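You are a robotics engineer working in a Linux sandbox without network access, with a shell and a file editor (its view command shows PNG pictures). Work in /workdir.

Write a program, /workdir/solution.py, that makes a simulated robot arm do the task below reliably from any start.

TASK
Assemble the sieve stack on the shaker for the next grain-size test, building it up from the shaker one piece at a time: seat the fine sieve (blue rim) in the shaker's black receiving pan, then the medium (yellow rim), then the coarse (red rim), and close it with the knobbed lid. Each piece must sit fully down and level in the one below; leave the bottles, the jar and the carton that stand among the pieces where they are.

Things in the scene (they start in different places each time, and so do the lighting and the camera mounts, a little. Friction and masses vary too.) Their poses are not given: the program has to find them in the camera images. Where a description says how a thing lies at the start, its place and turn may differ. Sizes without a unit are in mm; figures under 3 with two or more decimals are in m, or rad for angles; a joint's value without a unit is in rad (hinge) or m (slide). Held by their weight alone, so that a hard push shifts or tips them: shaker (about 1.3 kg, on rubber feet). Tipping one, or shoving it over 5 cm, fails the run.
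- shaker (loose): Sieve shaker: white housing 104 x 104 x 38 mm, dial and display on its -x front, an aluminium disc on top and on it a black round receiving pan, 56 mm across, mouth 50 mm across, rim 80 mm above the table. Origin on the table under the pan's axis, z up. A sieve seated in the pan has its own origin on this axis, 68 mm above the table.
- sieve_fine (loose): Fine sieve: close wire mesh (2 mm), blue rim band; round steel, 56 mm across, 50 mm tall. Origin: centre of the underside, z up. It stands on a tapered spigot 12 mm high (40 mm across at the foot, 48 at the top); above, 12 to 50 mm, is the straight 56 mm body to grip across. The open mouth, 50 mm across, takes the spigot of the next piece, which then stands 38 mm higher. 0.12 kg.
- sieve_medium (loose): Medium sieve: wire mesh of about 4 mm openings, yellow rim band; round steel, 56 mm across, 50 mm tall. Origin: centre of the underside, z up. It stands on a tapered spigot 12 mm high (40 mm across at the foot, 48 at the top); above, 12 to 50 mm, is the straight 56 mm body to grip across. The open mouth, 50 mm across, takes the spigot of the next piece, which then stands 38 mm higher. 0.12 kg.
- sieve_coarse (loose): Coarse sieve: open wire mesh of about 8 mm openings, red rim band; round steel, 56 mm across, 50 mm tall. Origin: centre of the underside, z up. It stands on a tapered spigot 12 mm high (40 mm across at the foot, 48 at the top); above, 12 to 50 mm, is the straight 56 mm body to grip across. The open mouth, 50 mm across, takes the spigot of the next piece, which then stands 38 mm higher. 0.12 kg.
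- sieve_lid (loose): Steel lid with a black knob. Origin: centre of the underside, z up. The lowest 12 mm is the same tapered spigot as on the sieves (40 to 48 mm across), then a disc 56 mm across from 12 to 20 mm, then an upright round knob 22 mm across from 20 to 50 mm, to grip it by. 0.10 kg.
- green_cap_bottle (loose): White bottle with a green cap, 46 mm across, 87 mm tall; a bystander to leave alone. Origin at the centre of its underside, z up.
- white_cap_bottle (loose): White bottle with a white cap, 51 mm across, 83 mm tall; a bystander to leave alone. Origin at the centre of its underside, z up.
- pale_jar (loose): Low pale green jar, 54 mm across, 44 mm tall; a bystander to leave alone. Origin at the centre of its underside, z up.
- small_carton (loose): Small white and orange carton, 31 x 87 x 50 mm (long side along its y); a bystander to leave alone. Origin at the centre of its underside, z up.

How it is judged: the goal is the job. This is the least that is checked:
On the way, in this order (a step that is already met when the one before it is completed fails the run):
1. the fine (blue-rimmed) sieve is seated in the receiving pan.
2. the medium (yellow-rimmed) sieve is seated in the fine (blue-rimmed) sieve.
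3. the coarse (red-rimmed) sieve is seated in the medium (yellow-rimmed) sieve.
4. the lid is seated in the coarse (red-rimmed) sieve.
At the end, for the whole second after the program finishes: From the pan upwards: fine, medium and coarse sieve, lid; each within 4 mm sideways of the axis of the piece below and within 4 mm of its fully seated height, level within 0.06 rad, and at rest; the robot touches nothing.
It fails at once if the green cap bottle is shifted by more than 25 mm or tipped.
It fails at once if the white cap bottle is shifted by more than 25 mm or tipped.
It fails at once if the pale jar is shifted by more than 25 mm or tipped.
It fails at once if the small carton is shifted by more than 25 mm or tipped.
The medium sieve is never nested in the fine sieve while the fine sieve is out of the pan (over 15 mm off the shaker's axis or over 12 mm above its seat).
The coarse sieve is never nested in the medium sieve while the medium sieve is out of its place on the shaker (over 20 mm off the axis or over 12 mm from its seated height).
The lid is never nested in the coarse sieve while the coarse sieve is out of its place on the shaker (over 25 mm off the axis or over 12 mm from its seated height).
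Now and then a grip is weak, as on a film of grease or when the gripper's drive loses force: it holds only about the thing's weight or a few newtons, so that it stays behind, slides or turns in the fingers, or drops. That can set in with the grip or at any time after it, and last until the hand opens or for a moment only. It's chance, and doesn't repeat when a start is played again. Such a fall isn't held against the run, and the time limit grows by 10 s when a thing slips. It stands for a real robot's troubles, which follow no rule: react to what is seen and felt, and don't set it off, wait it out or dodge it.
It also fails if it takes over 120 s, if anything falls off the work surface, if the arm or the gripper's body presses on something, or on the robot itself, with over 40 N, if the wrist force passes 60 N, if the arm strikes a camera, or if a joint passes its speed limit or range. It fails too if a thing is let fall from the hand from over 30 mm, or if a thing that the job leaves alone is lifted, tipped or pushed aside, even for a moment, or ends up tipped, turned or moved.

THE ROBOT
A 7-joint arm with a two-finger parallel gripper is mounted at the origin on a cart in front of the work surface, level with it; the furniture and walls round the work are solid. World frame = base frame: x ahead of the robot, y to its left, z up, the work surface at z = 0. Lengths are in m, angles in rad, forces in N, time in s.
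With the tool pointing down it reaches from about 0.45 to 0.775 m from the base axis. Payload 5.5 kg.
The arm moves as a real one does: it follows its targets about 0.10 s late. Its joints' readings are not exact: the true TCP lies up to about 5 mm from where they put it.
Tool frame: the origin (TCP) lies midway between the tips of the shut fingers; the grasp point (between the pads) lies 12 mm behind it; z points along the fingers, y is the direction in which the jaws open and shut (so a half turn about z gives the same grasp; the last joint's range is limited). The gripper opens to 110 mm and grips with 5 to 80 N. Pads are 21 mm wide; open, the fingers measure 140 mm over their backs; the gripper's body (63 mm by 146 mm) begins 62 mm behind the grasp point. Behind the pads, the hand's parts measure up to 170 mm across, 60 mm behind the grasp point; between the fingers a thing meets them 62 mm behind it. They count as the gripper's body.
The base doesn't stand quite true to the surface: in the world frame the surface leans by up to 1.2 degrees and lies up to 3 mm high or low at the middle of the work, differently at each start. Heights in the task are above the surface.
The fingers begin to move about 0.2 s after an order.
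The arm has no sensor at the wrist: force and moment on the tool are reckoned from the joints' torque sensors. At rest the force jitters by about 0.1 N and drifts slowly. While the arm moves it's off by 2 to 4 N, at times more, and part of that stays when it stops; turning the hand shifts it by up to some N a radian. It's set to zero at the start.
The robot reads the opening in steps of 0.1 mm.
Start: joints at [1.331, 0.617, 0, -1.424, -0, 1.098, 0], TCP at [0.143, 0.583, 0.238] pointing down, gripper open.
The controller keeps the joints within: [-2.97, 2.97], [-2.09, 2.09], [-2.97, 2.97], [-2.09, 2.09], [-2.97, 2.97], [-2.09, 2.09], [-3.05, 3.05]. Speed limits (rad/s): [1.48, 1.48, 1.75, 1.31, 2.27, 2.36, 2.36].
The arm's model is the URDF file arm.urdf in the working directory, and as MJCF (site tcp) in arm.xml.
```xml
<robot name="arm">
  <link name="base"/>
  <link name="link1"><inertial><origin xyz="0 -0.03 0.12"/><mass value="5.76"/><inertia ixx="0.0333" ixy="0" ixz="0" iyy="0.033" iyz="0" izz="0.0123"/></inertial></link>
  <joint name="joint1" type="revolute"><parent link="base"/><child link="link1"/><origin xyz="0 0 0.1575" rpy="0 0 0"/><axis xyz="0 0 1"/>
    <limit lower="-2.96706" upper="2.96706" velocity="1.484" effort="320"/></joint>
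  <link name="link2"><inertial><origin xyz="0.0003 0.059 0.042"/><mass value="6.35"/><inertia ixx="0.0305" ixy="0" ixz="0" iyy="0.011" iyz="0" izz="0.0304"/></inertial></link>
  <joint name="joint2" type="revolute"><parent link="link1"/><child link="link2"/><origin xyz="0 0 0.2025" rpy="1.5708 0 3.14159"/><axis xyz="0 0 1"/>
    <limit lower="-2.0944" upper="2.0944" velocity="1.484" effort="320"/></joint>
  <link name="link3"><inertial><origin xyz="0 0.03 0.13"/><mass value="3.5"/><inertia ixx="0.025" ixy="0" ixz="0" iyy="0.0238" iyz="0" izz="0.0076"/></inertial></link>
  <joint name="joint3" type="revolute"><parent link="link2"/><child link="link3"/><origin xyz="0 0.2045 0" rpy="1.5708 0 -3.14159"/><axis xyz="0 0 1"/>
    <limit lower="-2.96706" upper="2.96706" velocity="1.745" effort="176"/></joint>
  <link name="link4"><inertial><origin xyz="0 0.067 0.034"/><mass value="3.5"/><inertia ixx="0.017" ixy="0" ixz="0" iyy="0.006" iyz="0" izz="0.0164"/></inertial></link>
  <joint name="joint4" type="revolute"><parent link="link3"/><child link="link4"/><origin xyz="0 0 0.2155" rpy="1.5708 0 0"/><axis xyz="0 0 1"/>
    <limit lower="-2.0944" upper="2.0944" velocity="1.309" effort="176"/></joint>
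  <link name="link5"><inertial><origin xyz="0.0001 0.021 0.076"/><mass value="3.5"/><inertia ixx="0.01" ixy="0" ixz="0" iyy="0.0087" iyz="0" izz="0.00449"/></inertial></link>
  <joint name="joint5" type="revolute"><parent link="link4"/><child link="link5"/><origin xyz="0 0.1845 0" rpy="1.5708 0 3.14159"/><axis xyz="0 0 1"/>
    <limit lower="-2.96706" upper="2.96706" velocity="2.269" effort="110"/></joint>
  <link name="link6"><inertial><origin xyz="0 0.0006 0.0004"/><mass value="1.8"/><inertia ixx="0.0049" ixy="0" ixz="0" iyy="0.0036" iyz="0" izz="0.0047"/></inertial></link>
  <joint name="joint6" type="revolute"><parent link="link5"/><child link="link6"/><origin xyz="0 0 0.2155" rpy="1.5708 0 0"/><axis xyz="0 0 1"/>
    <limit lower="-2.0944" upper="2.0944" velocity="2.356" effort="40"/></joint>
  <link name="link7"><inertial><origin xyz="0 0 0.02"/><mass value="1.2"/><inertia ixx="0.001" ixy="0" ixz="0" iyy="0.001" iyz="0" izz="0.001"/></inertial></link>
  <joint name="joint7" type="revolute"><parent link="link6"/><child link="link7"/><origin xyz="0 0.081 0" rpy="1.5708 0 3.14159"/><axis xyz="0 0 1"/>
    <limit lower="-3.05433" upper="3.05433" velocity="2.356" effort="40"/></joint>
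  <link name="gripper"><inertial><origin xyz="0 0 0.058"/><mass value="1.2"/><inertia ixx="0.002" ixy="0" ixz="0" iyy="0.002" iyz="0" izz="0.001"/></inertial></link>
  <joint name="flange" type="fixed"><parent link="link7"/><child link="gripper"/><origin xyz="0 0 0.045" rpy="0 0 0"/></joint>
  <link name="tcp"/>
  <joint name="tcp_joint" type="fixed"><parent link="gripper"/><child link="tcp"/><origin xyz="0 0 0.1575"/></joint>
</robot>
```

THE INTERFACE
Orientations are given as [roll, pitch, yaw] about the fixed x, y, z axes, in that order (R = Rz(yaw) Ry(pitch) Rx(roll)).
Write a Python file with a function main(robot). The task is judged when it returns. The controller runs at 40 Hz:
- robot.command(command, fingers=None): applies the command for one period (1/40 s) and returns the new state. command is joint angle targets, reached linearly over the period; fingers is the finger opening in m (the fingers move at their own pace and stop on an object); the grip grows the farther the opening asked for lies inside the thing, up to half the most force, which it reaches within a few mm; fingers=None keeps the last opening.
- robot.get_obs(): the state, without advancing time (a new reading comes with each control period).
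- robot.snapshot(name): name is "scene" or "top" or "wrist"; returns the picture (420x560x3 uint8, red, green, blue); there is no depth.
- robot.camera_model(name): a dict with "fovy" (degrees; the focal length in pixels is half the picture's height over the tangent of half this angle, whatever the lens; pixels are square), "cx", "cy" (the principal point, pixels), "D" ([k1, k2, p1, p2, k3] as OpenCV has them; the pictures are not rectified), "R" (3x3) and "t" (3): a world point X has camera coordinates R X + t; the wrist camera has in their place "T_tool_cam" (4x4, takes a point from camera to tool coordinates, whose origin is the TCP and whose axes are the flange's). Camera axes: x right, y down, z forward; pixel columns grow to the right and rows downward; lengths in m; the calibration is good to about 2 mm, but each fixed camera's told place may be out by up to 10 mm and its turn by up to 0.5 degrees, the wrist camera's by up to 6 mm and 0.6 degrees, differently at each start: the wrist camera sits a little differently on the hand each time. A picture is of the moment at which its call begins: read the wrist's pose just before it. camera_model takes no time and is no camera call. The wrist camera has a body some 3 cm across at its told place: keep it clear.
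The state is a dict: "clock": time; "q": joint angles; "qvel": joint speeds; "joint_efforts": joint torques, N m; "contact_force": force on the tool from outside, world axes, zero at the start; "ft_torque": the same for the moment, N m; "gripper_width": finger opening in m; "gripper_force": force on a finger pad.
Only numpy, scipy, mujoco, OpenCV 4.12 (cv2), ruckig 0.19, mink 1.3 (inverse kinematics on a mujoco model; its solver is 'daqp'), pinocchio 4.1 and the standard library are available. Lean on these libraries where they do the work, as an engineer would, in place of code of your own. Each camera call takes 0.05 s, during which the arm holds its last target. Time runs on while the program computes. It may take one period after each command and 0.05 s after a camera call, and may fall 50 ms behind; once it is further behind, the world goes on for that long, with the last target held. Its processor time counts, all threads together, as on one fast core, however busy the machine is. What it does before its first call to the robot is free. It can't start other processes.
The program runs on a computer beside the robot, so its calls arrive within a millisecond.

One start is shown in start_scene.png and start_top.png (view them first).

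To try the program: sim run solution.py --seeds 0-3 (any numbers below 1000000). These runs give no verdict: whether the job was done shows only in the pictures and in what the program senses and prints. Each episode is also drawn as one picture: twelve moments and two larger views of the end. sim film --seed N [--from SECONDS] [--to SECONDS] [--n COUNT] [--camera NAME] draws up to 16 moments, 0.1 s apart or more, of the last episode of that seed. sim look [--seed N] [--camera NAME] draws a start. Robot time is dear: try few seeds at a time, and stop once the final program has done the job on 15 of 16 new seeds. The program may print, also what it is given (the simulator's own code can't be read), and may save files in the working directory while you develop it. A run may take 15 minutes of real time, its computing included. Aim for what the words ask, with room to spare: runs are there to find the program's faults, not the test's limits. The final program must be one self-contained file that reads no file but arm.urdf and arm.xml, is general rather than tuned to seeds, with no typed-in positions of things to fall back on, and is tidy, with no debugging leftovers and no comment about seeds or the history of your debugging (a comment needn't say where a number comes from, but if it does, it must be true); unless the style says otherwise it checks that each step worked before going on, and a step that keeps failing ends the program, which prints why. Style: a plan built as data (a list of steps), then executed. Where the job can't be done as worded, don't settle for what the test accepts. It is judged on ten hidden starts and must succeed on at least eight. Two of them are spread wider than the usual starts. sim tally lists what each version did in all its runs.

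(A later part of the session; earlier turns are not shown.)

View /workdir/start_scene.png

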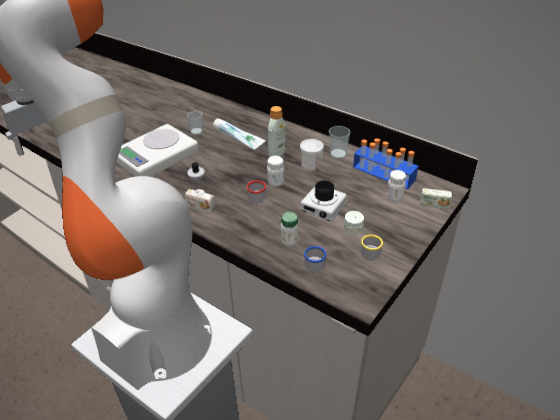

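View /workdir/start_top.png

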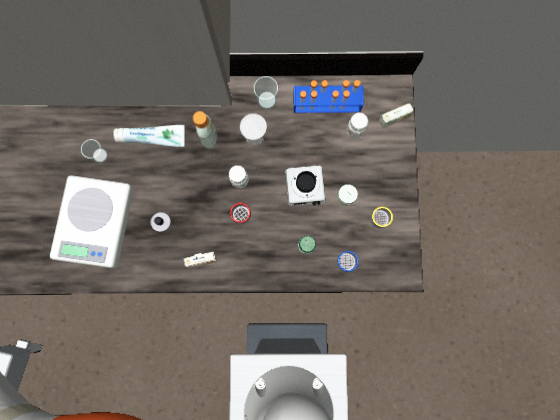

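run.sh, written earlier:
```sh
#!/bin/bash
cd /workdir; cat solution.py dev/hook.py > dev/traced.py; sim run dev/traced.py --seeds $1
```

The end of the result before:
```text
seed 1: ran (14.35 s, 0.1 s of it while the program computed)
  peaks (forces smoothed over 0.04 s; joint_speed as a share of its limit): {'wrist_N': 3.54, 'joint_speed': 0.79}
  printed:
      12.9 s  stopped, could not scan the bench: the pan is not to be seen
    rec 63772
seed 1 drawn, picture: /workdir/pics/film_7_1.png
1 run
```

```bash
cd /workdir; cat > dev/rp.py <<'E'
import sys,pickle,numpy as np,cv2
sys.path.insert(0,'/workdir')
import solution as S
np.set_printoptions(suppress=True,precision=4,linewidth=160)
kin=S.Kinematics()
def load(k): return pickle.load(open(f'/workdir/dev/data/r_{k}.pkl','rb'))
class Fake:
    def __init__(s,rec): s.rec=rec;s.i=0;s.o=dict(rec['snap'][0][1])
    def get_obs(s): return s.rec['snap'][min(s.i,len(s.rec['snap'])-1)][1]
    def command(s,q,f=None): s.o=dict(s.o,q=q,qvel=np.zeros(7),clock=s.o['clock']+.025);return s.o
    def camera_model(s,n): return s.rec[n]
    def snapshot(s,n): s.i+=1;return s.rec['snap'][s.i-1][2]
def montage(ims,n=4,sc=.75,fn='/workdir/dev/m.png'):
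    ims=[cv2.resize(i[...,::-1],None,fx=sc,fy=sc,interpolation=cv2.INTER_AREA) for i in ims]
    while len(ims)%n: ims.append(ims[0]*0)
    cv2.imwrite(fn,np.vstack([np.hstack(ims[i:i+n]) for i in range(0,len(ims),n)]))
def snaps(rec,a=0,b=999,**k):
    montage([cv2.putText(im.copy(),f"{i} t={o['clock']:.1f}",(5,410),0,.8,(255,255,0),2) for i,(n,o,im) in enumerate(rec['snap']) if a<=i<b],**k)
E
python3 -c "
from dev.rp import *
r=load(63772);j=S.Assembler(Fake(r),kin)
try:j.survey()
except Exception as e:print(e)
S.cv2
ims=[]
for v in j.scan_views:
    im=v.image.copy(); im[S.colour_score(im,'black')>1]//=np.uint8([1,3,1])
    for p in S.outlines(v.image,'black'):
        for x,y in p: im[int(y),int(x)]=(0,255,255)
    ims.append(im)
montage(ims,3,1)"
```

View /workdir/dev/m.png

```text
the pan is not to be seen
```

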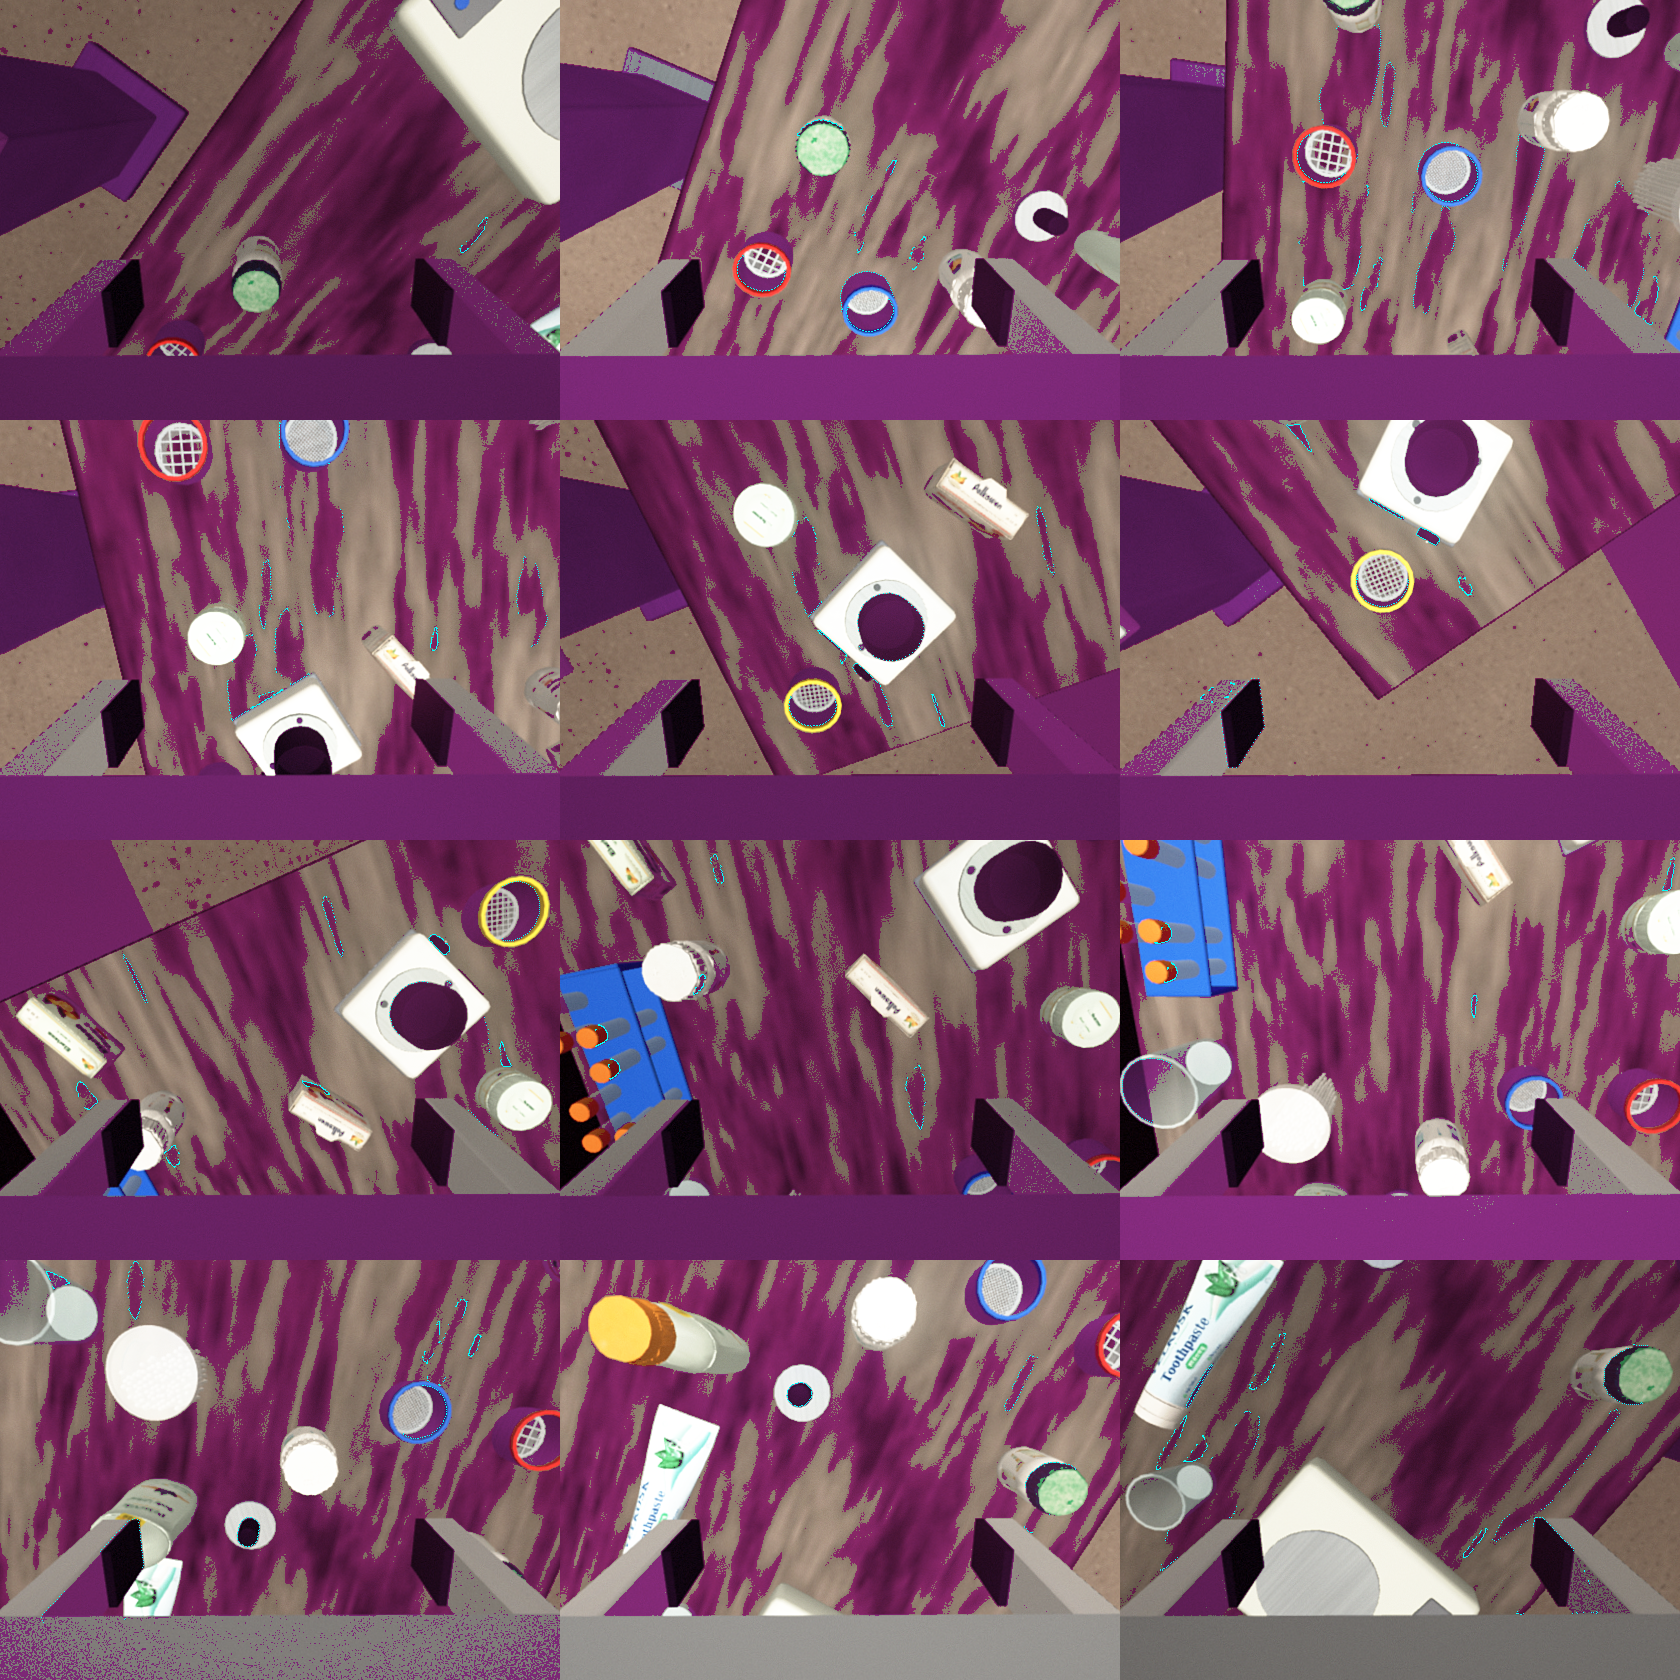

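```bash
cd /workdir; python3 - <<'E'
s=open('solution.py').read()
s=s.replace('''        return 2 - value / np.median(value[:240:4, ::4])
''','''        white_nearby = cv2.dilate(cv2.min(cv2.min(r, g), b), np.ones((9, 9)))
        return 2 - value / (0.4 * white_nearby + 1)
''')
s=s.replace('''def outline_offsets(''','''def on_bright_metal(image, pixels):
    """Whether an outline is surrounded by something brighter than the bench."""
    outward = pixels - pixels.mean(0)
    u, v = (pixels + 2.5 * outward / np.linalg.norm(outward, axis=1)[:, None]).round().astype(int).T
    around = image[v.clip(0, HEIGHT - 1), u.clip(0, WIDTH - 1)].min(1)
    return np.percentile(around, 25) > 1.15 * np.median(image[:240:8, ::8, 2])


def outline_offsets(''')
s=s.replace('''            rays = self.wrist.rays(pixels)
            fit =''','''            if part.colour == "black" and not on_bright_metal(view.image, pixels):
                continue
            rays = self.wrist.rays(pixels)
            fit =''')
s=s.replace('''    if fit.fun.std() > 0.0008''','''    if DEBUG: print(part.name,(fit.x*1000).round(1),round(fit.fun.std()*1000,2),covered)
    if fit.fun.std() > 0.0008''').replace("DT = 1 / 40","DEBUG=False\nDT = 1 / 40")
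open('solution.py','w').write(s)
E
cat >> dev/rp.py <<'E'
def hm(h): return cv2.resize(cv2.applyColorMap((h.T[::-1,::-1]*1275).astype(np.uint8),cv2.COLORMAP_TURBO),None,fx=3,fy=3,interpolation=0)[...,::-1]
E
python3 -c "
from dev.rp import *
import time
S.DEBUG=True
r=load(63772);j=S.Assembler(Fake(r),kin);t=time.time()
j.survey();print(time.time()-t)
montage([hm(j.map.heights()),hm(j.clutter)],2,1)"
```

View /workdir/dev/m.png

```text
pan [ 499.7 -215.1   -1. ] 0.69 0.625
pan [ 499.9 -212.3   -1.3] 0.33 1.0
pan [ 509.6 -212.4   -1.3] 0.32 1.0
fine sieve [539.4  83.6   0.4] 0.3 1.0
fine sieve [538.9  84.9   0.1] 0.15 1.0
fine sieve [ 844.  -148.7   -5.7] 4.78 0.75
fine sieve [549.2  88.6   0.4] 0.26 0.8125
fine sieve [548.7  89.2   0.4] 0.18 1.0
medium sieve [ 401.8 -267.6    0.6] 0.26 1.0
medium sieve [ 402.8 -264.8    0.5] 0.16 1.0
medium sieve [ 411.4 -266.9    0.6] 0.3 1.0
medium sieve [839.3 252.1  -2.6] 0.4 1.0
coarse sieve [422.1  83.1  -1.4] 1.05 0.5
coarse sieve [422.   82.9   0.7] 0.24 1.0
coarse sieve [420.9  85.3   0.5] 0.15 1.0
lid [667.5 238.1  -1.5] 0.57 0.6875
lid [667.1 238.7  -1.3] 0.51 0.8125
lid [ 504.7 -208.7   17.4] 0.26 0.375
lid [678.4 243.2  -1.6] 0.63 1.0
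lid [677.6 244.2  -1.4] 0.23 1.0
DBG adjust [ 4.6 -0.   0.2  3.4  1.7 -0.5  0.3 -2.8 15. ] 16.0 [[504.1, -212.5, 0.1, -1.4], [543.1, 86.7, -0.5, 0.3], [407.4, -266.8, 0.0, 0.2], [425.6, 87.3, 0.1, 0.3], [672.9, 241.4, 0.2, -1.5]] [2, 3, 3, 2, 2]
DBG reg top -3.0 2.0 3.9783158
DBG reg scene 1.5 -0.5 4.294876
0.42980217933654785
```

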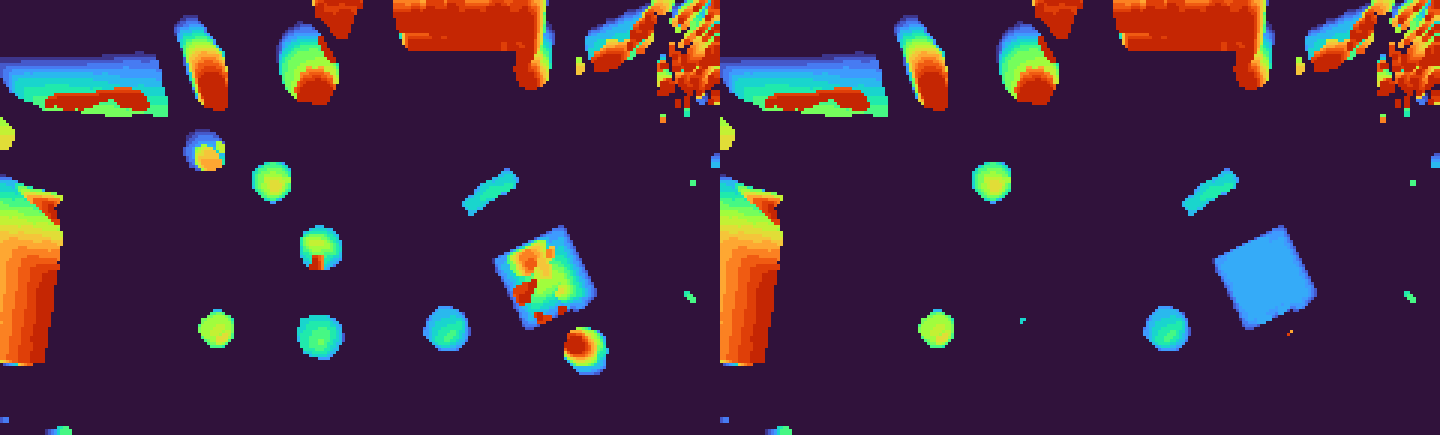

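```bash
cd /workdir; python3 - <<'E'
s=open('solution.py').read()
s=s.replace('''def outline_errors(rays, camera_in_part, cylinder):
    return np.linalg.norm(outline_offsets(rays, camera_in_part, cylinder), axis=1) - cylinder[0]
''','''def outline_errors(rays, camera_in_part, cylinder):
    """The angle by which each ray passes outside the cylinder."""
    radius, _, top = cylinder
    miss = np.linalg.norm(outline_offsets(rays, camera_in_part, cylinder), axis=1) - radius
    return miss / np.linalg.norm(camera_in_part[:3, 3] - top * UP)
''')
s=s.replace("fit.fun.std() > 0.0008 or abs(fit.x[2]) > 0.003","fit.fun.std() > 0.003 or abs(fit.x[2]) > 0.01")
s=s.replace("oversize: float       # apparent radius minus true radius","oversize: float       # angle by which the outline looks too wide")
s=s.replace("parts[:, 3] / 0.001]","parts[:, 3] / 0.003]").replace("(0.0002 * np.sqrt","(0.0007 * np.sqrt")
s=s.replace('''        contour = max(contours, key=len)
''','''        contour = max(contours, key=len)
        if colour != "black" and score[y + h // 2, x + w // 2] > 1:     # a rim is hollow
            continue
''')
s=s.replace('''        self.clutter[housing] = self.clutter[housing].clip(0, 0.045)
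''','''        self.clutter[housing] = self.clutter[housing].clip(0, 0.045)
        _, labels, stats, _ = cv2.connectedComponentsWithStats((self.clutter > 0).astype(np.uint8))
        self.clutter[stats[labels, cv2.CC_STAT_AREA] < 20] = 0
''')
open('solution.py','w').write(s)
E
dev/run.sh 1
```

```text
seed 1: ran (18.75 s, 0.28 s of it while the program computed)
  peaks (forces smoothed over 0.04 s; joint_speed as a share of its limit): {'wrist_N': 3.69, 'joint_speed': 0.79}
  printed:
    DBG adjust [ 4.3 -0.3  0.2  2.7  2.7 -0.3  0.4 -3.4 13.7] 10.9 [[504.2, -212.5, 0.1, -4.4], [543.2, 86.7, -0.3, 0.7], [407.4, -266.8, 0.1, 0.6], [425.7, 87.3, 0.1, 0.9], [672.9, 241.4, 0.1, -4.0]] [2, 3, 3, 2, 2]
    DBG reg top -3.5 2.0 3.984312
    DBG reg scene 1.5 -0.5 4.2811584
      12.9 s  done: scan the bench
      17.4 s  stopped, could not calibrate on the pan: the pan is not where the scan put it
    rec 63772
seed 1 drawn, picture: /workdir/pics/film_8_1.png
1 run
```

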